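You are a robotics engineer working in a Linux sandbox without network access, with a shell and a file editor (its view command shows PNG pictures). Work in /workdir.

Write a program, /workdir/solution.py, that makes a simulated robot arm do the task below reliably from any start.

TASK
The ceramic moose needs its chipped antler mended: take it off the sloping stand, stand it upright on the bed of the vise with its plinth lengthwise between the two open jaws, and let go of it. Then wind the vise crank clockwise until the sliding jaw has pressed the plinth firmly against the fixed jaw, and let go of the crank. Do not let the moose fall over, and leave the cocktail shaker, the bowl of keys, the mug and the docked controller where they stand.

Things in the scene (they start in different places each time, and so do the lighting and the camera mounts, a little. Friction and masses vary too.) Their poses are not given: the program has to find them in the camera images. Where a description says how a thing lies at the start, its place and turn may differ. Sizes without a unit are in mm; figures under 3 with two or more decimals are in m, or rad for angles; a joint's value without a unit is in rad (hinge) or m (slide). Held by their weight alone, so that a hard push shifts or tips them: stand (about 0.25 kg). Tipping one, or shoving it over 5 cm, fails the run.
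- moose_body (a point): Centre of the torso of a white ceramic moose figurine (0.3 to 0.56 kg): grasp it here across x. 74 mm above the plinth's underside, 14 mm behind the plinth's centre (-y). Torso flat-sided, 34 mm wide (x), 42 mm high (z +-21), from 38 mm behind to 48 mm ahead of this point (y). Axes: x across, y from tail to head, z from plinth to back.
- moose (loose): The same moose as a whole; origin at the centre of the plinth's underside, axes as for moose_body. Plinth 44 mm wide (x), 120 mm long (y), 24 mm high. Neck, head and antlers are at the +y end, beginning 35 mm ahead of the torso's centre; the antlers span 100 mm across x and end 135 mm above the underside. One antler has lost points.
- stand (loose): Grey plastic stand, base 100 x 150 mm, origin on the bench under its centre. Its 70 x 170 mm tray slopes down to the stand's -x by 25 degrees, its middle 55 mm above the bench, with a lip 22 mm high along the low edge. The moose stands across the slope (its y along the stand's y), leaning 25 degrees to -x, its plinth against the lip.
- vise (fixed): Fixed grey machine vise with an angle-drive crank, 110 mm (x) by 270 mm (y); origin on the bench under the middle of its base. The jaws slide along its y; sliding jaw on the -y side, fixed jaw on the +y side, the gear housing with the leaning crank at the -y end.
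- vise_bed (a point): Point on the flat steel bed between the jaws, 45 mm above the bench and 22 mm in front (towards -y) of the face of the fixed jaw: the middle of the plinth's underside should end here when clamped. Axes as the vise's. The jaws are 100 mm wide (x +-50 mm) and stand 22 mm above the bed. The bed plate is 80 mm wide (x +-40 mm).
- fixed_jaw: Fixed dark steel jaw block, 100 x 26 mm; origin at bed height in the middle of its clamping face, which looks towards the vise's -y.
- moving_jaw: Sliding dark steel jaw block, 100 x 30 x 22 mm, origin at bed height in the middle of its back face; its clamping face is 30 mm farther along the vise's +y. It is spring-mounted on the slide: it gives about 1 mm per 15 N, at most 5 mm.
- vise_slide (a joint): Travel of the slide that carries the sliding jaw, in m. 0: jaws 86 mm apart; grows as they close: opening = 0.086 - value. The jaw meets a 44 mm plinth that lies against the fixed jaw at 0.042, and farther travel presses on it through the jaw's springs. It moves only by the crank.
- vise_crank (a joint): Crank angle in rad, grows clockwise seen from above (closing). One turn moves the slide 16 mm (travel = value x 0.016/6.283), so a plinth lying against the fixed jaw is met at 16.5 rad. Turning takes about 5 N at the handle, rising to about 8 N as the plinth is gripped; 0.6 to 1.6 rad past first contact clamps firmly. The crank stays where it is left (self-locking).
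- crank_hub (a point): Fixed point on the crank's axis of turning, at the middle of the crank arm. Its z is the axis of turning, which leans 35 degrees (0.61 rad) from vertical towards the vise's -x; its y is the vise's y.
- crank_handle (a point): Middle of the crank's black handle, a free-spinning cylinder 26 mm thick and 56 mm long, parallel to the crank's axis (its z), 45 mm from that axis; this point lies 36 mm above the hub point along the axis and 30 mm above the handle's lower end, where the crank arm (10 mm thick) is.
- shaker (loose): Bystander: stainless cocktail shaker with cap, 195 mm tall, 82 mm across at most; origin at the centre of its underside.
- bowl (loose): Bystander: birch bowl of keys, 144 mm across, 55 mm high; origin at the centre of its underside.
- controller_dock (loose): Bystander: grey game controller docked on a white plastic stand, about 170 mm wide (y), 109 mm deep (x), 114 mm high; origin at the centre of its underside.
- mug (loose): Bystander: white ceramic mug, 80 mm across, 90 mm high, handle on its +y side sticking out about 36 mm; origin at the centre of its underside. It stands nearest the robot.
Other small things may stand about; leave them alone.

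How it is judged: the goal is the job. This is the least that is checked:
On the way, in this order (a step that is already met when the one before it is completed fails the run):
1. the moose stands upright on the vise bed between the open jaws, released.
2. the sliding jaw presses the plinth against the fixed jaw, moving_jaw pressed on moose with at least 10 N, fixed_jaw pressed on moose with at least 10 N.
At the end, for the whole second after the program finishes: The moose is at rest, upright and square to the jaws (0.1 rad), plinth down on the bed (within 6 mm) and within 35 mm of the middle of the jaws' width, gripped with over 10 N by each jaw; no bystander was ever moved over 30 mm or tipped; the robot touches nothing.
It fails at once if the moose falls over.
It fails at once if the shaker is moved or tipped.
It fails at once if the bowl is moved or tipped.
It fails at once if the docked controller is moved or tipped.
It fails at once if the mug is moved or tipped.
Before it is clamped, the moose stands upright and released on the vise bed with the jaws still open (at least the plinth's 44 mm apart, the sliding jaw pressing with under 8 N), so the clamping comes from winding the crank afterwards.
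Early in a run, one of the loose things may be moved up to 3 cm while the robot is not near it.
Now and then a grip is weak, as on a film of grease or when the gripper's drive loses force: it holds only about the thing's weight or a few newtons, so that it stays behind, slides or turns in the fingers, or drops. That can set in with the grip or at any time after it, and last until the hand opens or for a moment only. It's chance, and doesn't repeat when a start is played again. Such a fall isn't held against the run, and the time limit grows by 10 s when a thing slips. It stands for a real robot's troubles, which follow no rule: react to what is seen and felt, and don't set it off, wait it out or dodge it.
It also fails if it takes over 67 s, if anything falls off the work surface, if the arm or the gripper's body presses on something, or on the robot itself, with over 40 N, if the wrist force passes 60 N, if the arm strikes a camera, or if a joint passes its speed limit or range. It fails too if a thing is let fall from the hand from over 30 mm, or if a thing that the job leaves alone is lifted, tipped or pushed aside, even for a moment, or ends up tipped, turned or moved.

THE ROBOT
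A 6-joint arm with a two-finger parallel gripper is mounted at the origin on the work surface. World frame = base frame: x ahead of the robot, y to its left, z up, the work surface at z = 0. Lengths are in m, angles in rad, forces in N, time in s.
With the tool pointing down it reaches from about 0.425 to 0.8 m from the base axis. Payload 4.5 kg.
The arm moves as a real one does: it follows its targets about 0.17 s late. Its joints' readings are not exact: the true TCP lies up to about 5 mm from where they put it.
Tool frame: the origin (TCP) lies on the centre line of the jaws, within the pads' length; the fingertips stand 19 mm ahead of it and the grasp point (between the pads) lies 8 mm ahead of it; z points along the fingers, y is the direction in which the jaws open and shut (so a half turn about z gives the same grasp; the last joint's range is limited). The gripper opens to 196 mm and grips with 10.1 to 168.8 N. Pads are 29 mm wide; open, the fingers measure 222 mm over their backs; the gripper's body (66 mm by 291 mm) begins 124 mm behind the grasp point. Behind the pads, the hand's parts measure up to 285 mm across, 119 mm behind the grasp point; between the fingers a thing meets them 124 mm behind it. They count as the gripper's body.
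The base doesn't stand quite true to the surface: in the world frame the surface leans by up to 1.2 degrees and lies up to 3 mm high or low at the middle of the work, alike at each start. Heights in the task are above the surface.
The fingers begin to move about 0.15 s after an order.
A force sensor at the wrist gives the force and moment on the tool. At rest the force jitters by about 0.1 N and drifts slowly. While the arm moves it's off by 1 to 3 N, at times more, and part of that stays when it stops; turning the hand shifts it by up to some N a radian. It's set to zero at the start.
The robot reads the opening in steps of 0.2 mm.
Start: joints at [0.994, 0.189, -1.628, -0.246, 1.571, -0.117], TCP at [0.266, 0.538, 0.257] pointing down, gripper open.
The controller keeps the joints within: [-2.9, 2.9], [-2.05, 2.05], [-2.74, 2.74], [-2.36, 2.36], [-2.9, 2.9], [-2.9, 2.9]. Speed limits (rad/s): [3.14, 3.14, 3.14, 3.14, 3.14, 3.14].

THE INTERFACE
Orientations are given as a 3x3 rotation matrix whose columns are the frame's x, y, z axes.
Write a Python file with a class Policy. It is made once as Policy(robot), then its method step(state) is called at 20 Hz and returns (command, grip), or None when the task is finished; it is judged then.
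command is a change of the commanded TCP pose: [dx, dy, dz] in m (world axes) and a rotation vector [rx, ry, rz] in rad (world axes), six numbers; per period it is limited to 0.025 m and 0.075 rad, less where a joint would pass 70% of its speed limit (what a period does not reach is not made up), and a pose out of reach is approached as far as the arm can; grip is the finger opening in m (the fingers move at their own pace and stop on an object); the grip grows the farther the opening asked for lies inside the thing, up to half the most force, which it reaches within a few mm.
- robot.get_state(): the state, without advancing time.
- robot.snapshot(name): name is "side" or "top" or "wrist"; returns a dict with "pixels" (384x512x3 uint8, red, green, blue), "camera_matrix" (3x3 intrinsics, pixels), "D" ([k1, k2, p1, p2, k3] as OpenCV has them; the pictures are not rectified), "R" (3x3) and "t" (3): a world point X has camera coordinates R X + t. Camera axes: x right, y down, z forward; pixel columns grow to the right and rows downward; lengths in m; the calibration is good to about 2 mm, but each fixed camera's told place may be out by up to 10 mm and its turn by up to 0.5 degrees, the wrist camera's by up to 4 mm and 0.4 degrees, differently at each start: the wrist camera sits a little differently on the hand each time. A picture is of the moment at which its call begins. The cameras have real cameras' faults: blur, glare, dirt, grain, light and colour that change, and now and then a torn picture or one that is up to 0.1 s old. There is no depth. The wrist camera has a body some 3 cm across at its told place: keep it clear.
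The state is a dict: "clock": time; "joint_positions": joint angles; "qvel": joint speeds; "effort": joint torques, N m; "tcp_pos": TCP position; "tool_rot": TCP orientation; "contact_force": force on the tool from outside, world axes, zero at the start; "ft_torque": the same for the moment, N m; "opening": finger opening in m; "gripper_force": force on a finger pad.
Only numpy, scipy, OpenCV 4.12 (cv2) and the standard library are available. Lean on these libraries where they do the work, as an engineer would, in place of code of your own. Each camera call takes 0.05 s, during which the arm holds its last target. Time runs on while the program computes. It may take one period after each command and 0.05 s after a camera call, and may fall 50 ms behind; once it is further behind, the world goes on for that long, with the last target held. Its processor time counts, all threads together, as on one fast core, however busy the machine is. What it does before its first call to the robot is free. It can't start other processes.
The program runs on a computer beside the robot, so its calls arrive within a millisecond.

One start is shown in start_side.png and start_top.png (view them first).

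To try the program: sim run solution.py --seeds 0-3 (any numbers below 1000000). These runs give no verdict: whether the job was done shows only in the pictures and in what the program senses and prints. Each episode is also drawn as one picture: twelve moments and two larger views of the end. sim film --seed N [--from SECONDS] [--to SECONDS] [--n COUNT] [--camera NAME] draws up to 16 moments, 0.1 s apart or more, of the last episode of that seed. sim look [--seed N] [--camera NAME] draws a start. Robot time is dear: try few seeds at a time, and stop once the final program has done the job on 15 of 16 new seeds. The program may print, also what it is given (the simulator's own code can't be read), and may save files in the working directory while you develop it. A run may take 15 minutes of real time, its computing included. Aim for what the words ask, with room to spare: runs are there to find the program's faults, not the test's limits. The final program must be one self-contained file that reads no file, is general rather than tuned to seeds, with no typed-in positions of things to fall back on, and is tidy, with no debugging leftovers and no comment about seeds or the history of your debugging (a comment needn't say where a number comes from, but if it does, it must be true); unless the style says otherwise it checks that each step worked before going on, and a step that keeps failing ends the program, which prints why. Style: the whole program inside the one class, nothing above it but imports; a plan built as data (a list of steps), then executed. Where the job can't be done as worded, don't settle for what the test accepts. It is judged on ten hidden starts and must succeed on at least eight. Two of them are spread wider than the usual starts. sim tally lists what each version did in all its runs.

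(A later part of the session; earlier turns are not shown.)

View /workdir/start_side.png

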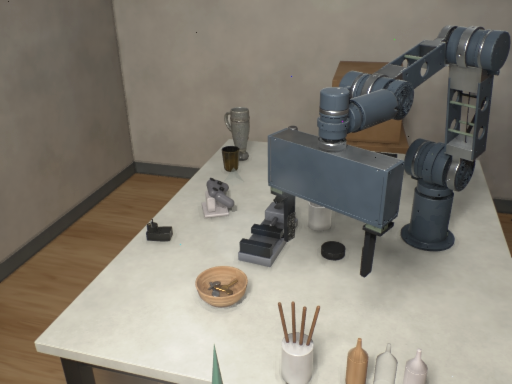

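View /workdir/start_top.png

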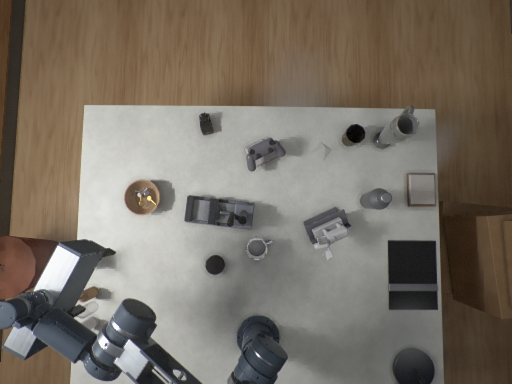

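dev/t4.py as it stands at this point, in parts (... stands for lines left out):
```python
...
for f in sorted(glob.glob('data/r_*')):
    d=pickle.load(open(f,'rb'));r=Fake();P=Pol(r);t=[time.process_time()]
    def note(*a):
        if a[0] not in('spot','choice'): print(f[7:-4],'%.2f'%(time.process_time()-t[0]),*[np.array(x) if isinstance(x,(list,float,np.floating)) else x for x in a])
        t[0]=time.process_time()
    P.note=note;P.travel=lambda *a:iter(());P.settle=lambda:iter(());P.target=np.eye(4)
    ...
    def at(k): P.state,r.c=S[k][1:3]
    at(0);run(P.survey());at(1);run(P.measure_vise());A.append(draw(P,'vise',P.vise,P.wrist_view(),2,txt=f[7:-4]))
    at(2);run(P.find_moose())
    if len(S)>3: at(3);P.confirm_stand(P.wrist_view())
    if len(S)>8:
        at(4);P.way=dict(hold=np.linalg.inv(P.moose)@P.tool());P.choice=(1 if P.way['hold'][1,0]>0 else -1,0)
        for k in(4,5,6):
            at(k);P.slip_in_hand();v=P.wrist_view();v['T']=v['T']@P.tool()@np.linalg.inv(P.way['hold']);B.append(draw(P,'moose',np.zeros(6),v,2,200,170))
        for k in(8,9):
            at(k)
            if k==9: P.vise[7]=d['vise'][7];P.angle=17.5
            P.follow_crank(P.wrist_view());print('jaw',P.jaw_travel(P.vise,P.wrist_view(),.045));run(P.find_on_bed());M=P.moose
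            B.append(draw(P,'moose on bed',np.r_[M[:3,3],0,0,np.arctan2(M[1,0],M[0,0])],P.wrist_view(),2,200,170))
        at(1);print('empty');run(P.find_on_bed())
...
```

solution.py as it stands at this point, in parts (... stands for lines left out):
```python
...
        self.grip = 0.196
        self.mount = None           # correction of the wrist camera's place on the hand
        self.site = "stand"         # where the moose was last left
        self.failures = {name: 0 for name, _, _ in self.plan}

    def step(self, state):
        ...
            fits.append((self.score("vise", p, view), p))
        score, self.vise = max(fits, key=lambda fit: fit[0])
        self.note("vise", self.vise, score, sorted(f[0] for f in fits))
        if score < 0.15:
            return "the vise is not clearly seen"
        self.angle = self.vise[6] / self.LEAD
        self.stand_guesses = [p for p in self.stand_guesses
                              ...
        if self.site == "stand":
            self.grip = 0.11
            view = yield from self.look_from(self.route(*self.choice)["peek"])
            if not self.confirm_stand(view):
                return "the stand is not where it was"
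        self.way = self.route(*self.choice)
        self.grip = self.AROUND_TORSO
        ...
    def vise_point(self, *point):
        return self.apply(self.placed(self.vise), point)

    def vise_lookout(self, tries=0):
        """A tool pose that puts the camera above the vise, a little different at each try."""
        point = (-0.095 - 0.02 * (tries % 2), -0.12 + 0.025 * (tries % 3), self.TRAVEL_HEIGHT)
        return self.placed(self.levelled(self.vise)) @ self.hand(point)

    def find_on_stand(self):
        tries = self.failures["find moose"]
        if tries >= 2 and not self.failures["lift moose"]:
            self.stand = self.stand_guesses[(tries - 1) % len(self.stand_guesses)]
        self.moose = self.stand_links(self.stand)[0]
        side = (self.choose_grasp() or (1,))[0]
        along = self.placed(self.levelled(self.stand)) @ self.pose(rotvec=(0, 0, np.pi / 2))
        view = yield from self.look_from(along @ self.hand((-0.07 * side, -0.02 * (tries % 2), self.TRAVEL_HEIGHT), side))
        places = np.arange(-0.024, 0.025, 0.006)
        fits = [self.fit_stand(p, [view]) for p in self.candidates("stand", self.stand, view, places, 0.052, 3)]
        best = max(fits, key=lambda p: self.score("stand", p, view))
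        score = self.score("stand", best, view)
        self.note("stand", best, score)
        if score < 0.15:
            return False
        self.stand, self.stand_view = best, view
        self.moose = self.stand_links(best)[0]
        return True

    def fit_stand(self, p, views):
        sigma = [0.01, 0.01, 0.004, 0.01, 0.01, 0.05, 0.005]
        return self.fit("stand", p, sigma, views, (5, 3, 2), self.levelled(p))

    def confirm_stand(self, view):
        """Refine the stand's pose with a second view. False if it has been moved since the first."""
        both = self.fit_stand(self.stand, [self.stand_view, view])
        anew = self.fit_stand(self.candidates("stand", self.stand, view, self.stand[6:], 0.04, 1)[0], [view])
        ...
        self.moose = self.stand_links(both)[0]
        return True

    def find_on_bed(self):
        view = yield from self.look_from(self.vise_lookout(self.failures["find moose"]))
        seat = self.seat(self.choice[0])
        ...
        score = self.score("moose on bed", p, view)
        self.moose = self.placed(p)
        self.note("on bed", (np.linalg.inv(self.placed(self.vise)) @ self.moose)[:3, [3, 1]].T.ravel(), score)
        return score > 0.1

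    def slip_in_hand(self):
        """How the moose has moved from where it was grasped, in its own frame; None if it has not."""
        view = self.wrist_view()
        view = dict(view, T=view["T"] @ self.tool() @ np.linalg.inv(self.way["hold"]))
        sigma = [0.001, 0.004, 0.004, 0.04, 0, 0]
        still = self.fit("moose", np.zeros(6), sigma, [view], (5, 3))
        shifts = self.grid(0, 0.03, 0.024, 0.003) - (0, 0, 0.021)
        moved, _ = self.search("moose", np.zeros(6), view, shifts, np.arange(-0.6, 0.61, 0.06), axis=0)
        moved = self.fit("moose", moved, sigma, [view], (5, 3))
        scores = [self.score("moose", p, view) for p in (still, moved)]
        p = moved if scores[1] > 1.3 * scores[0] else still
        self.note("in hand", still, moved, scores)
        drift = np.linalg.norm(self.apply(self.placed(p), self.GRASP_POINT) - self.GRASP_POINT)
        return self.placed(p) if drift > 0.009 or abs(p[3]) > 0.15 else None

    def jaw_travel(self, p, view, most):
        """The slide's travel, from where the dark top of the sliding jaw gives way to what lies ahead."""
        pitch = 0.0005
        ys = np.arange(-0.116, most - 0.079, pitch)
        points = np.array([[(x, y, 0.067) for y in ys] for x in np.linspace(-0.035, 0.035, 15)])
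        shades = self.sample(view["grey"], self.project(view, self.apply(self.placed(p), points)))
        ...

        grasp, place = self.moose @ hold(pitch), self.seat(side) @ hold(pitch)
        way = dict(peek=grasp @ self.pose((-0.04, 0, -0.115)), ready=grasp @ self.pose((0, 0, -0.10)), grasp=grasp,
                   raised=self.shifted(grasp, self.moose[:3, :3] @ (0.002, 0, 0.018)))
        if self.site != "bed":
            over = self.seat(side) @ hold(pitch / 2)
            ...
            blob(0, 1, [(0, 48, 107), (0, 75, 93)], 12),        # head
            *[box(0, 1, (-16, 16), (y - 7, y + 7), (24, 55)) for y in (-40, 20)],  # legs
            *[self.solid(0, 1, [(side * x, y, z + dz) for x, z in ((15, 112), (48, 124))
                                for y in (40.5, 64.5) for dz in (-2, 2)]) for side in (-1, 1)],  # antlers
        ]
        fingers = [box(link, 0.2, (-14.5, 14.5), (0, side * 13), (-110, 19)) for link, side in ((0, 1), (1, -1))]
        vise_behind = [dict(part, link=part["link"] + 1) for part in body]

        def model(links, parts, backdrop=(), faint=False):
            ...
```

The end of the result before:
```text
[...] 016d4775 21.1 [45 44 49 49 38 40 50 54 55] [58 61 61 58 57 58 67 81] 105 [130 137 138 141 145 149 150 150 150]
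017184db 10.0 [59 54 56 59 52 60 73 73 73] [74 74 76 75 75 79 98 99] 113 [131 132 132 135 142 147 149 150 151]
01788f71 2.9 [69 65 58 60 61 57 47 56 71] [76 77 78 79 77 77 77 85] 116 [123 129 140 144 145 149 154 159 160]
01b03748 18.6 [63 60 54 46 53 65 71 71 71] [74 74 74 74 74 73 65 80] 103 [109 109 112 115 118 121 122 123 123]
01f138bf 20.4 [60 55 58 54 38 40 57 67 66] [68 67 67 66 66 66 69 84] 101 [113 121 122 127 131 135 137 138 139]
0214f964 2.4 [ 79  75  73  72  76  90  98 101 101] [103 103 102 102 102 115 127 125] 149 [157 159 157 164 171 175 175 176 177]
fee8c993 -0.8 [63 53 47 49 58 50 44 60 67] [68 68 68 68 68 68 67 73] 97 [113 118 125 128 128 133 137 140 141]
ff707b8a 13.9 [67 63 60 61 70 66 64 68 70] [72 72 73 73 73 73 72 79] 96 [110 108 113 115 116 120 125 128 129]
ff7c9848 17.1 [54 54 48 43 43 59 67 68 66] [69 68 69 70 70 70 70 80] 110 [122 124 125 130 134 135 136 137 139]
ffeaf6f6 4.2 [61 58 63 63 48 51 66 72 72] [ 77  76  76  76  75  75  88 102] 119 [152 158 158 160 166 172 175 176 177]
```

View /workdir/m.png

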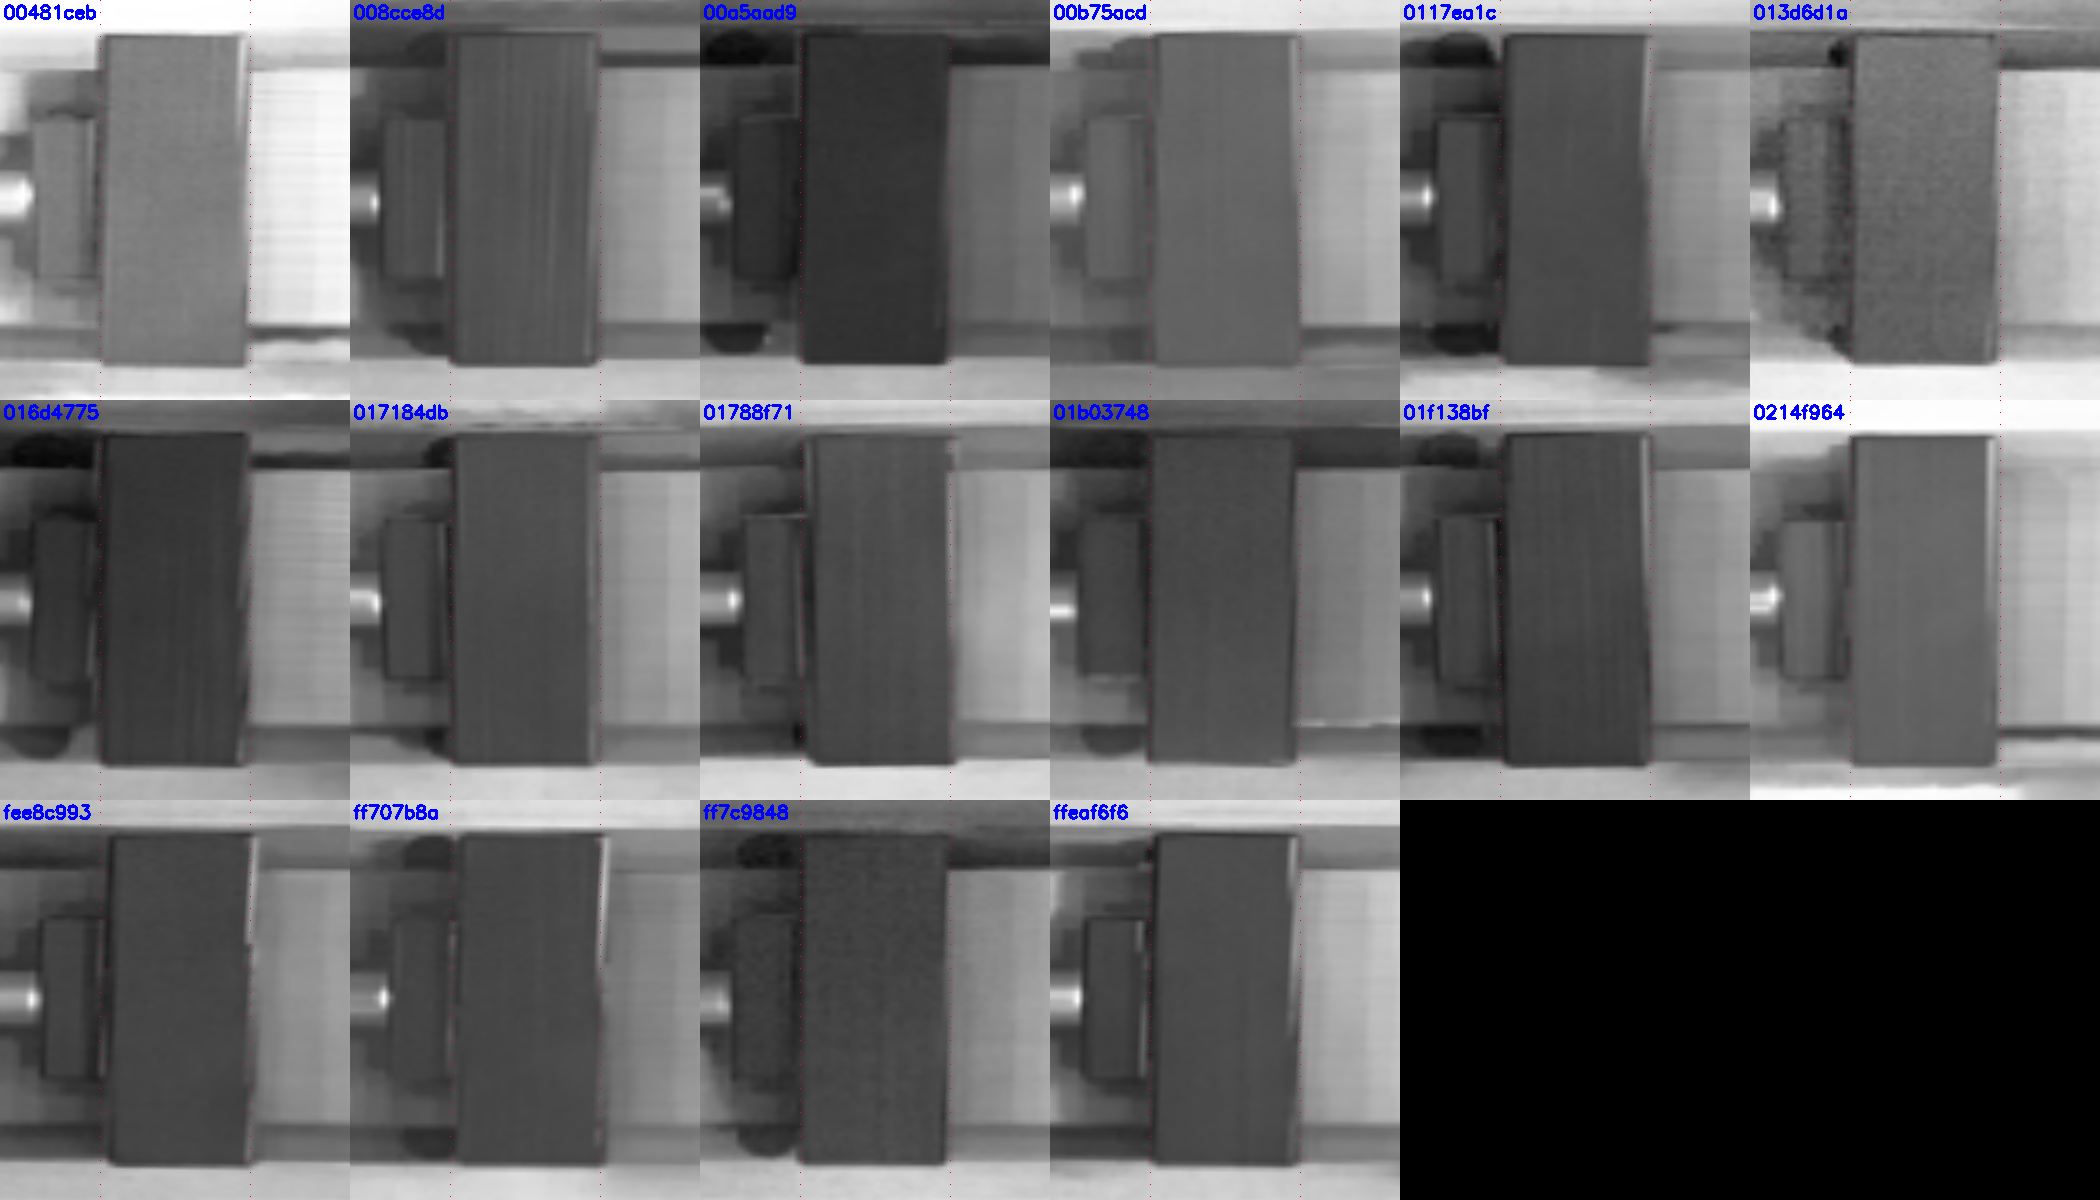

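```bash
cd /workdir; python3 - <<'E'
s=open('solution.py').read()
def rep(a,b):
    global s
    assert s.count(a)==1,a
    s=s.replace(a,b)
def between(a,b,new):
    global s
    i=s.index(a);j=s.index(b,i);s=s[:i]+new+s[j:]
between("    def vise_lookout","    def find_on_bed",'''    def vise_lookout(self, tries=0):
        """A tool pose that puts the camera above the vise, a little different at each try.

        It is slightly turned, so that the jaws' edges do not run along the pixel columns."""
        point = (-0.095 - 0.02 * (tries % 2), -0.125 + 0.025 * (tries % 3), self.TRAVEL_HEIGHT)
        return self.placed(self.levelled(self.vise)) @ self.pose(point, (0, 0, 0.08)) @ self.hand((0, 0, 0))

    def find_on_stand(self):
        tries = self.failures["find moose"]
        if tries >= 2 and not self.stand_seen:
            self.stand = self.stand_guesses[(tries - 1) % len(self.stand_guesses)]
        self.moose = self.stand_links(self.stand)[0]
        side = (self.choose_grasp() or (1,))[0]
        along = self.placed(self.levelled(self.stand)) @ self.pose(rotvec=(0, 0, np.pi / 2))
        point = (-0.07 * side, 0.02 * (tries % 2), self.TRAVEL_HEIGHT)
        return self.locate_stand((yield from self.look_from(along @ self.hand(point, side))))

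    def locate_stand(self, view):
        sigma = [0.01, 0.01, 0.004, 0.01, 0.01, 0.05, 0.005]
        guesses = self.candidates("stand", self.stand, view, np.arange(-0.024, 0.025, 0.006), 0.052, 3)
        fits = [self.fit("stand", p, sigma, [view], (5, 3, 2), self.levelled(p)) for p in guesses]
        score, best = max(((self.score("stand", p, view), p) for p in fits), key=lambda fit: fit[0])
        self.note("stand", best, score)
        if score < 0.2:
            return False
        self.stand, self.stand_seen = best, True
        self.moose = self.stand_links(best)[0]
        return True

''')
rep('''            if not self.confirm_stand(view):
                return "the stand is not where it was"''','''            if not self.locate_stand(view):
                return "the moose is not seen from close by"''')
rep('''        self.failures = {''','''        self.stand_seen = False
        self.failures = {''')
rep("if score < 0.15:\n            return \"the vise","if score < 0.27:\n            return \"the vise")
rep("if score < 0.15:\n            return False","if score < 0.25:\n            return False")
rep("return score > 0.1","return score > 0.14")
between("    def slip_in_hand","    def jaw_travel",'''    def slip_in_hand(self):
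        """How the moose has moved from where it was grasped, in its own frame; None if it has not."""
        view = self.wrist_view()
        view["T"] = view["T"] @ self.tool() @ np.linalg.inv(self.way["hold"])
        pivot = np.array(self.GRASP_POINT)
        shifts = self.grid(0, 0.021, 0.021, 0.003) - (0, 0, 0.018)
        guesses = [np.zeros(6)]
        for turn in (-0.5, -0.25, 0, 0.25, 0.5):
            start = np.r_[pivot - self.apply(self.pose(rotvec=(turn, 0, 0)), pivot), turn, 0, 0]
            guesses.append(self.search("moose", start, view, shifts, (-0.08, 0, 0.08), axis=0, blur=1.5)[0])
        fits = [self.fit("moose", p, [0.0015, 0.004, 0.004, 0.04, 0, 0], [view], (5, 3)) for p in guesses]
        seen = np.array([len(self.outline("moose", p, view)["uv"]) for p in fits])
        scores = [self.score("moose", p, view) for p in fits] * np.minimum(1, seen / (0.8 * seen[0] + 1))
        p = fits[scores.argmax() if scores.max() > 1.25 * scores[0] else 0]
        self.note("in hand", p, scores)
        drift = np.linalg.norm(self.apply(self.placed(p), pivot) - pivot)
        return self.placed(p) if drift > 0.011 or abs(p[3]) > 0.17 else None

''')
rep('''for side in (-1, 1)],  # antlers
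''','''for side in (-1, 1)],  # antlers
            *[self.solid(0, 1, [(x + dx, y, z + dz) for x, y, z in ends for dx in (-2.5, 2.5) for dz in (-2, 2)])
              for ends in [((20 + 8.8 * k, 63, 115 + 3.2 * k), (20 + 11.7 * k, 75, 122 + 2.5 * k)) for k in range(4)]],
''')
rep("(0.002, 0, 0.018)","(0.002, 0, 0.02)")
open('solution.py','w').write(s)
t=open('dev/t4.py').read()
t=t.replace("P.confirm_stand(","P.locate_stand(").replace("('spot','choice')","('spot','choice','vise','crank')")
t=t.replace("at(k);P.slip_in_hand();","""at(k);P.slip_in_hand()
            h=P.way['hold'];g=np.array(P.GRASP_POINT)
            for sl in (P.pose((0,0,-.02)),P.pose(g+(0,0,-.008),(.3,0,0))@P.pose(-g),P.pose(g+(0,0,-.008),(-.3,0,0))@P.pose(-g)):
                P.way['hold']=sl@h;print('   want',sl[:3,3],end='');P.slip_in_hand()
            P.way['hold']=h;""")
t=t.replace("P.choice=(1 if","P.way['hold'][0,3]=0;P.choice=(1 if")
open('dev/t4.py','w').write(t)
E
OMP_NUM_THREADS=1 python3 dev/t4.py
```

View /workdir/z.png

```text
00481ceb 0.46 stand [ 0.5945 -0.1019 -0.005   0.0036  0.0069  0.206   0.0111] 0.3633958
00481ceb 0.42 stand [ 0.5964 -0.102  -0.0043  0.0049  0.0095  0.197   0.0104] 0.30868784
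00481ceb 0.16 in hand [-0.0012  0.001   0.0045  0.0027  0.      0.    ] [0.2406 0.1859 0.1936 0.218  0.21   0.1382]
   want [ 0.    0.   -0.02]00481ceb 0.15 in hand [-0.0005 -0.0343  0.0035 -0.3193  0.      0.    ] [0.1236 0.1827 0.2139 0.2139 0.2089 0.1377]
   want [ 0.      0.0203 -0.0061]00481ceb 0.15 in hand [-0.001   0.0358 -0.0082  0.4232  0.      0.    ] [0.0612 0.1237 0.1546 0.2065 0.2185 0.2277]
   want [ 0.     -0.0199 -0.0038]00481ceb 0.15 in hand [-0.0006 -0.0365  0.0144 -0.4905  0.      0.    ] [0.1433 0.2296 0.2023 0.1994 0.1412 0.1304]
00481ceb 0.17 in hand [-0.0006  0.0012  0.0032  0.002   0.      0.    ] [0.2052 0.1617 0.1905 0.2236 0.1866 0.1   ]
   want [ 0.    0.   -0.02]00481ceb 0.15 in hand [-0.0008 -0.0057 -0.0133 -0.0584  0.      0.    ] [0.102  0.1755 0.1909 0.2226 0.1656 0.0841]
   want [ 0.      0.0203 -0.0061]00481ceb 0.16 in hand [-0.0008  0.0146 -0.001   0.2572  0.      0.    ] [0.0628 0.1215 0.1535 0.1945 0.2237 0.1159]
   want [ 0.     -0.0199 -0.0038]00481ceb 0.14 in hand [-0.0007 -0.0198  0.0017 -0.3221  0.      0.    ] [0.1142 0.2074 0.2244 0.1353 0.0841 0.0764]
00481ceb 0.16 in hand [-0.001   0.002   0.0029  0.0174  0.      0.    ] [0.2406 0.1853 0.1908 0.2402 0.1619 0.128 ]
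   want [ 0.    0.   -0.02]00481ceb 0.15 in hand [-0.001   0.002  -0.0168  0.0168  0.      0.    ] [0.172  0.1845 0.195  0.2403 0.1767 0.1152]
   want [ 0.      0.0203 -0.0061]00481ceb 0.15 in hand [-0.001   0.0217 -0.0032  0.3203  0.      0.    ] [0.0851 0.1323 0.1855 0.1989 0.2396 0.151 ]
   want [ 0.     -0.0199 -0.0038]00481ceb 0.15 in hand [-0.0006 -0.0201  0.005  -0.3285  0.      0.    ] [0.1256 0.2096 0.2216 0.1658 0.1447 0.0815]
jaw 0.03300000000000004
00481ceb 0.07 on bed [-0.004  -0.0284  0.0447  1.     -0.0047 -0.0006] 0.22622438
jaw 0.04200000000000005
00481ceb 0.07 on bed [-0.0037 -0.0234  0.0452  1.      0.0015 -0.001 ] 0.18238562
empty
00481ceb 0.08 on bed [-0.0447  0.0014  0.045   0.9824 -0.1868 -0.    ] 0.05504255
008cce8d 0.45 stand [ 0.6266 -0.2202 -0.0059  0.0025  0.0087 -0.3009  0.0002] 0.38718837
008cce8d 0.47 stand [ 0.6281 -0.2207 -0.0075  0.011   0.0123 -0.3011  0.0012] 0.41382888
00a5aad9 0.38 stand [ 0.5414  0.2832 -0.0035  0.0095  0.0128 -0.4126  0.0053] 0.48198828
00a5aad9 0.43 stand [ 0.5442  0.2805 -0.0045  0.0061  0.0082 -0.4186  0.0048] 0.4324431
00b75acd 0.39 stand [ 0.6795 -0.2323 -0.007   0.0021 -0.0005  0.0835  0.0041] 0.3329743
00b75acd 0.38 stand [ 0.6817 -0.232  -0.0078  0.0043  0.0055  0.0845  0.0048] 0.34973687
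0117ea1c 0.41 stand [ 0.5722 -0.2882 -0.0087  0.0109 -0.0004 -0.2889  0.0132] 0.41532782
0117ea1c 0.40 stand [ 0.5754 -0.2888 -0.0093  0.0099  0.0035 -0.3037  0.0127] 0.36357006
0117ea1c 0.12 in hand [-0.0007 -0.0004  0.0027 -0.0018  0.      0.    ] [0.2514 0.2329 0.2307 0.2606 0.238  0.2065]
   want [ 0.    0.   -0.02]0117ea1c 0.13 in hand [ 0.0012  0.0002 -0.0042 -0.0117  0.      0.    ] [0.2236 0.2275 0.2193 0.2591 0.2329 0.1685]
   want [ 0.      0.0203 -0.0061]0117ea1c 0.13 in hand [-0.0007  0.0325 -0.0103  0.3984  0.      0.    ] [0.0794 0.1962 0.2117 0.238  0.2394 0.2599]
   want [ 0.     -0.0199 -0.0038]0117ea1c 0.13 in hand [-0.0008 -0.0127 -0.0137 -0.2111  0.      0.    ] [0.1395 0.2421 0.2581 0.2418 0.1929 0.1878]
0117ea1c 0.14 in hand [-0.001  -0.0005  0.0037 -0.0081  0.      0.    ] [0.3168 0.2137 0.2516 0.3168 0.2454 0.2135]
   want [ 0.    0.   -0.02]0117ea1c 0.13 in hand [-0.0011 -0.0004 -0.0163 -0.0075  0.      0.    ] [0.2466 0.2473 0.2689 0.3171 0.2473 0.151 ]
   want [ 0.      0.0203 -0.0061]0117ea1c 0.14 in hand [-0.001   0.0053 -0.0008  0.1877  0.      0.    ] [0.0724 0.1655 0.1811 0.2772 0.2979 0.147 ]
   want [ 0.     -0.0199 -0.0038]0117ea1c 0.13 in hand [-0.001  -0.0208  0.0015 -0.325   0.      0.    ] [0.1738 0.3011 0.3147 0.1905 0.2012 0.1551]
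0117ea1c 0.14 in hand [-0.0009  0.0003  0.0043  0.0021  0.      0.    ] [0.3233 0.2076 0.223  0.3229 0.2468 0.1913]
   want [ 0.    0.   -0.02]0117ea1c 0.13 in hand [-0.0009  0.0002 -0.0153 -0.      0.      0.    ] [0.2538 0.2466 0.2614 0.3232 0.2508 0.1912]
   want [ 0.      0.0203 -0.0061]0117ea1c 0.13 in hand [-0.0007  0.014   0.0004  0.2613  0.      0.    ] [0.1136 0.1694 0.1859 0.2502 0.3103 0.295 ]
   want [ 0.     -0.0199 -0.0038]0117ea1c 0.13 in hand [-0.0005 -0.0204  0.0067 -0.3365  0.      0.    ] [0.1773 0.2528 0.3094 0.2715 0.2241 0.109 ]
jaw 0.03900000000000005
0117ea1c 0.06 on bed [-0.0003 -0.028   0.0439  1.     -0.0017  0.0001] 0.34499863
jaw 0.04350000000000005
0117ea1c 0.06 on bed [-0.0005 -0.023   0.044   1.      0.0003 -0.    ] 0.3373778
empty
0117ea1c 0.06 on bed [-0.0474  0.0004  0.0449  0.9848 -0.1735 -0.0002] 0.06802712
013d6d1a 0.38 stand [ 0.4457  0.1386 -0.0058  0.0058  0.0082  0.3707  0.0105] 0.44038293
013d6d1a 0.49 stand [ 0.4543  0.1424 -0.003   0.003  -0.0002  0.379   0.0163] 0.33917898
013d6d1a 0.12 in hand [-0.0001 -0.002  -0.0001 -0.0303  0.      0.    ] [0.4861 0.3702 0.4908 0.4861 0.435  0.407 ]
   want [ 0.    0.   -0.02]013d6d1a 0.12 in hand [-0.0004  0.0015  0.0006  0.0214  0.      0.    ] [0.4072 0.3882 0.4825 0.4832 0.4381 0.4159]
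   want [ 0.      0.0203 -0.0061]013d6d1a 0.13 in hand [-0.0003  0.0015 -0.0022  0.018   0.      0.    ] [0.3876 0.2817 0.3748 0.4546 0.4803 0.4405]
   want [ 0.     -0.0199 -0.0038]013d6d1a 0.13 in hand [-0.0001 -0.0037  0.     -0.0769  0.      0.    ] [0.4396 0.5011 0.4835 0.4431 0.3487 0.2979]
013d6d1a 0.16 in hand [-0.0022 -0.0002 -0.0072 -0.03    0.      0.    ] [0.3524 0.3081 0.3131 0.3336 0.2129 0.2517]
   want [ 0.    0.   -0.02]013d6d1a 0.17 in hand [-0.0023 -0.0052 -0.025  -0.1327  0.      0.    ] [0.1619 0.2945 0.314  0.2598 0.2609 0.2827]
   want [ 0.      0.0203 -0.0061]013d6d1a 0.16 in hand [-0.0024  0.0174 -0.0156  0.1177  0.      0.    ] [0.1254 0.1615 0.2487 0.3335 0.2617 0.2959]
   want [ 0.     -0.0199 -0.0038]013d6d1a 0.16 in hand [-0.002   0.0007 -0.0036 -0.0033  0.      0.    ] [0.2975 0.301  0.3549 0.315  0.2574 0.224 ]
013d6d1a 0.16 in hand [-0.0001 -0.002   0.0003 -0.0207  0.      0.    ] [0.3837 0.3791 0.3953 0.3944 0.3136 0.3326]
   want [ 0.    0.   -0.02]013d6d1a 0.14 in hand [-0.0001 -0.0082 -0.0302 -0.3094  0.      0.    ] [0.3081 0.3584 0.3938 0.3934 0.3111 0.2347]
   want [ 0.      0.0203 -0.0061]013d6d1a 0.14 in hand [-0.0001  0.0148 -0.021  -0.0607  0.      0.    ] [0.3192 0.2077 0.3562 0.4006 0.3839 0.3241]
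   want [ 0.     -0.0199 -0.0038]013d6d1a 0.13 in hand [-0.0001 -0.0238 -0.0044 -0.3884  0.      0.    ] [0.3108 0.4175 0.3874 0.3163 0.2539 0.149 ]
jaw 0.03800000000000005
013d6d1a 0.07 on bed [ 0.017  -0.0278  0.0448 -1.     -0.0048  0.    ] 0.3208762
jaw 0.04300000000000005
013d6d1a 0.06 on bed [ 0.017  -0.0218  0.045  -0.9993 -0.0386 -0.0004] 0.30785054
empty
013d6d1a 0.07 on bed [-0.0484 -0.0032  0.045  -1.     -0.0028 -0.    ] 0.02
016d4775 0.49 stand [ 0.4646 -0.0827 -0.0032 -0.0027  0.0048 -0.1449  0.0167] 0.42112538
017184db 0.42 stand [ 0.6459  0.1695 -0.0026  0.0115  0.0045 -0.4426 -0.0082] 0.44346112
017184db 0.48 stand [ 0.6468  0.1677 -0.0036  0.0098  0.0116 -0.447  -0.0091] 0.42812684
01788f71 0.50 stand [ 0.449  -0.1514 -0.0071  0.0027  0.0086 -0.3324 -0.0052] 0.46273983
01788f71 0.58 stand [ 0.4537 -0.149  -0.0045  0.0077  0.0097 -0.3261 -0.0047] 0.47010484
01788f71 0.16 in hand [ 0.0004  0.0006 -0.0032 -0.0247  0.      0.    ] [0.4554 0.3648 0.4701 0.4644 0.3722 0.4187]
   want [ 0.    0.   -0.02]01788f71 0.15 in hand [ 0.0003  0.0002 -0.0259 -0.0706  0.      0.    ] [0.3718 0.3819 0.4697 0.4752 0.3973 0.4211]
   want [ 0.      0.0203 -0.0061]01788f71 0.16 in hand [ 0.0004  0.0221 -0.011   0.241   0.      0.    ] [0.3494 0.2731 0.3682 0.449  0.4742 0.4227]
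   want [ 0.     -0.0199 -0.0038]01788f71 0.17 in hand [ 0.0003 -0.0221 -0.009  -0.3884  0.      0.    ] [0.3776 0.4808 0.4688 0.3977 0.3565 0.2107]
01788f71 0.18 in hand [ 0.0004  0.0018 -0.0042 -0.01    0.      0.    ] [0.4702 0.4168 0.4406 0.4827 0.4251 0.4011]
   want [ 0.    0.   -0.02]01788f71 0.16 in hand [ 0.0004  0.0012 -0.0263 -0.0559  0.      0.    ] [0.3521 0.3819 0.4415 0.4876 0.4328 0.3697]
   want [ 0.      0.0203 -0.0061]01788f71 0.16 in hand [ 0.0003  0.024  -0.0114  0.2653  0.      0.    ] [0.3716 0.24   0.3921 0.4479 0.4857 0.4229]
   want [ 0.     -0.0199 -0.0038]01788f71 0.15 in hand [ 0.0005 -0.0002 -0.0019 -0.0502  0.      0.    ] [0.4213 0.4849 0.471  0.4221 0.4194 0.3405]
01788f71 0.17 in hand [ 0.0005  0.0001 -0.002  -0.0174  0.      0.    ] [0.477  0.4518 0.4586 0.486  0.4387 0.3764]
   want [ 0.    0.   -0.02]01788f71 0.15 in hand [ 0.0001  0.0011 -0.0026 -0.002   0.      0.    ] [0.394  0.4576 0.4579 0.4851 0.4352 0.4059]
   want [ 0.      0.0203 -0.0061]01788f71 0.17 in hand [-0.      0.0001 -0.003   0.0023  0.      0.    ] [0.4118 0.2143 0.4523 0.4324 0.4953 0.4454]
   want [ 0.     -0.0199 -0.0038]01788f71 0.17 in hand [ 0.0004 -0.0206 -0.0067 -0.3276  0.      0.    ] [0.3903 0.4737 0.4892 0.4468 0.3592 0.29  ]
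jaw 0.036500000000000046
01788f71 0.08 on bed [ 0.014  -0.0293  0.0446 -1.     -0.0067  0.0005] 0.3715783
jaw 0.04200000000000005
01788f71 0.07 on bed [ 0.0149 -0.0224  0.0445 -1.     -0.0029  0.001 ] 0.333054
empty
01788f71 0.08 on bed [-0.0152 -0.019   0.0453 -1.      0.007   0.0001] 0.109256
01b03748 0.45 stand [ 0.5527  0.1118 -0.004   0.0019  0.0132 -0.0839  0.0088] 0.4316065
01b03748 0.47 stand [ 0.5547  0.1099 -0.0059  0.0061  0.0119 -0.0899  0.011 ] 0.4066499
01f138bf 0.48 stand [ 0.5468  0.3134 -0.0013 -0.004   0.0126  0.1518 -0.0069] 0.49561828
01f138bf 0.52 stand [ 0.5481  0.3135 -0.0014 -0.0002  0.0104  0.1462 -0.0084] 0.40038854
0214f964 0.53 stand [ 0.5368  0.2195 -0.0028  0.0041  0.0089 -0.3912  0.0113] 0.40807945
0214f964 0.53 stand [ 0.5394  0.2166 -0.0061  0.0117  0.0087 -0.3886  0.0128] 0.37983957
fee8c993 0.43 stand [ 0.5968  0.2552 -0.0021 -0.0086  0.003   0.4385  0.006 ] 0.45623952
fee8c993 0.47 stand [ 0.5981  0.2563 -0.0013 -0.0007  0.0038  0.4231  0.0045] 0.45590428
ff707b8a 0.46 stand [ 0.5556 -0.1989 -0.0073  0.0123  0.0003 -0.3972  0.0012] 0.3873334
ff707b8a 0.51 stand [ 0.557  -0.1998 -0.0068  0.0067  0.0049 -0.4132  0.0003] 0.35968667
ff7c9848 0.43 stand [ 0.5045  0.2642 -0.003  -0.0024  0.0105  0.19    0.0088] 0.42097926
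ff7c9848 0.53 stand [ 0.5067  0.2637 -0.0042  0.0027  0.012   0.1921  0.0097] 0.40280366
ffeaf6f6 0.50 stand [ 0.5751  0.3075 -0.0015 -0.0009  0.0143 -0.2439  0.0095] 0.46029302
ffeaf6f6 0.56 stand [ 0.5775  0.3053 -0.004   0.0065  0.014  -0.2431  0.0103] 0.42077357
ffeaf6f6 0.18 in hand [-0.0008 -0.0007  0.0048 -0.0072  0.      0.    ] [0.249  0.2013 0.2116 0.2595 0.2157 0.2303]
   want [ 0.    0.   -0.02]ffeaf6f6 0.17 in hand [ 0.0003 -0.0001 -0.0025 -0.0165  0.      0.    ] [0.2249 0.2046 0.2647 0.2743 0.2197 0.2333]
   want [ 0.      0.0203 -0.0061]ffeaf6f6 0.17 in hand [-0.0008  0.0364 -0.0041  0.433   0.      0.    ] [0.12   0.1516 0.1888 0.2571 0.256  0.2596]
   want [ 0.     -0.0199 -0.0038]ffeaf6f6 0.16 in hand [-0.0005 -0.0222 -0.0039 -0.3172  0.      0.    ] [0.1755 0.2322 0.2732 0.2301 0.2423 0.191 ]
ffeaf6f6 0.17 in hand [-0.0007  0.0007  0.0078 -0.003   0.      0.    ] [0.3089 0.1842 0.2085 0.2996 0.2543 0.1692]
   want [ 0.    0.   -0.02]ffeaf6f6 0.16 in hand [-0.0005 -0.0039 -0.0077 -0.0451  0.      0.    ] [0.2383 0.1861 0.2816 0.3101 0.2527 0.161 ]
   want [ 0.      0.0203 -0.0061]ffeaf6f6 0.17 in hand [-0.0005  0.0056  0.0063  0.2012  0.      0.    ] [0.0986 0.1308 0.1642 0.2551 0.2995 0.2778]
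   want [ 0.     -0.0199 -0.0038]ffeaf6f6 0.16 in hand [-0.0005 -0.0181  0.0072 -0.3247  0.      0.    ] [0.1529 0.2547 0.3074 0.2369 0.1807 0.0872]
ffeaf6f6 0.17 in hand [0.     0.0022 0.0023 0.0233 0.     0.    ] [0.2839 0.2085 0.2431 0.2788 0.2112 0.1676]
   want [ 0.    0.   -0.02]ffeaf6f6 0.15 in hand [0.0016 0.0028 0.0004 0.0041 0.     0.    ] [0.2332 0.2242 0.2563 0.2836 0.2081 0.1752]
   want [ 0.      0.0203 -0.0061]ffeaf6f6 0.17 in hand [-0.0003  0.0345 -0.009   0.4193  0.      0.    ] [0.1127 0.1541 0.1942 0.2456 0.2663 0.2842]
   want [ 0.     -0.0199 -0.0038]ffeaf6f6 0.18 in hand [-0.0002 -0.0097 -0.0139 -0.1813  0.      0.    ] [0.1739 0.2404 0.2867 0.2401 0.1919 0.1693]
jaw 0.004500000000000018
ffeaf6f6 0.07 on bed [ 0.0012 -0.0281  0.0446  1.      0.0005  0.0005] 0.36161244
jaw 0.04300000000000005
ffeaf6f6 0.08 on bed [ 0.0014 -0.024   0.0446  1.      0.0004  0.0006] 0.34013548
empty
ffeaf6f6 0.08 on bed [ 0.0171 -0.0069  0.0448  0.9976  0.0685  0.0003] 0.1312411
```

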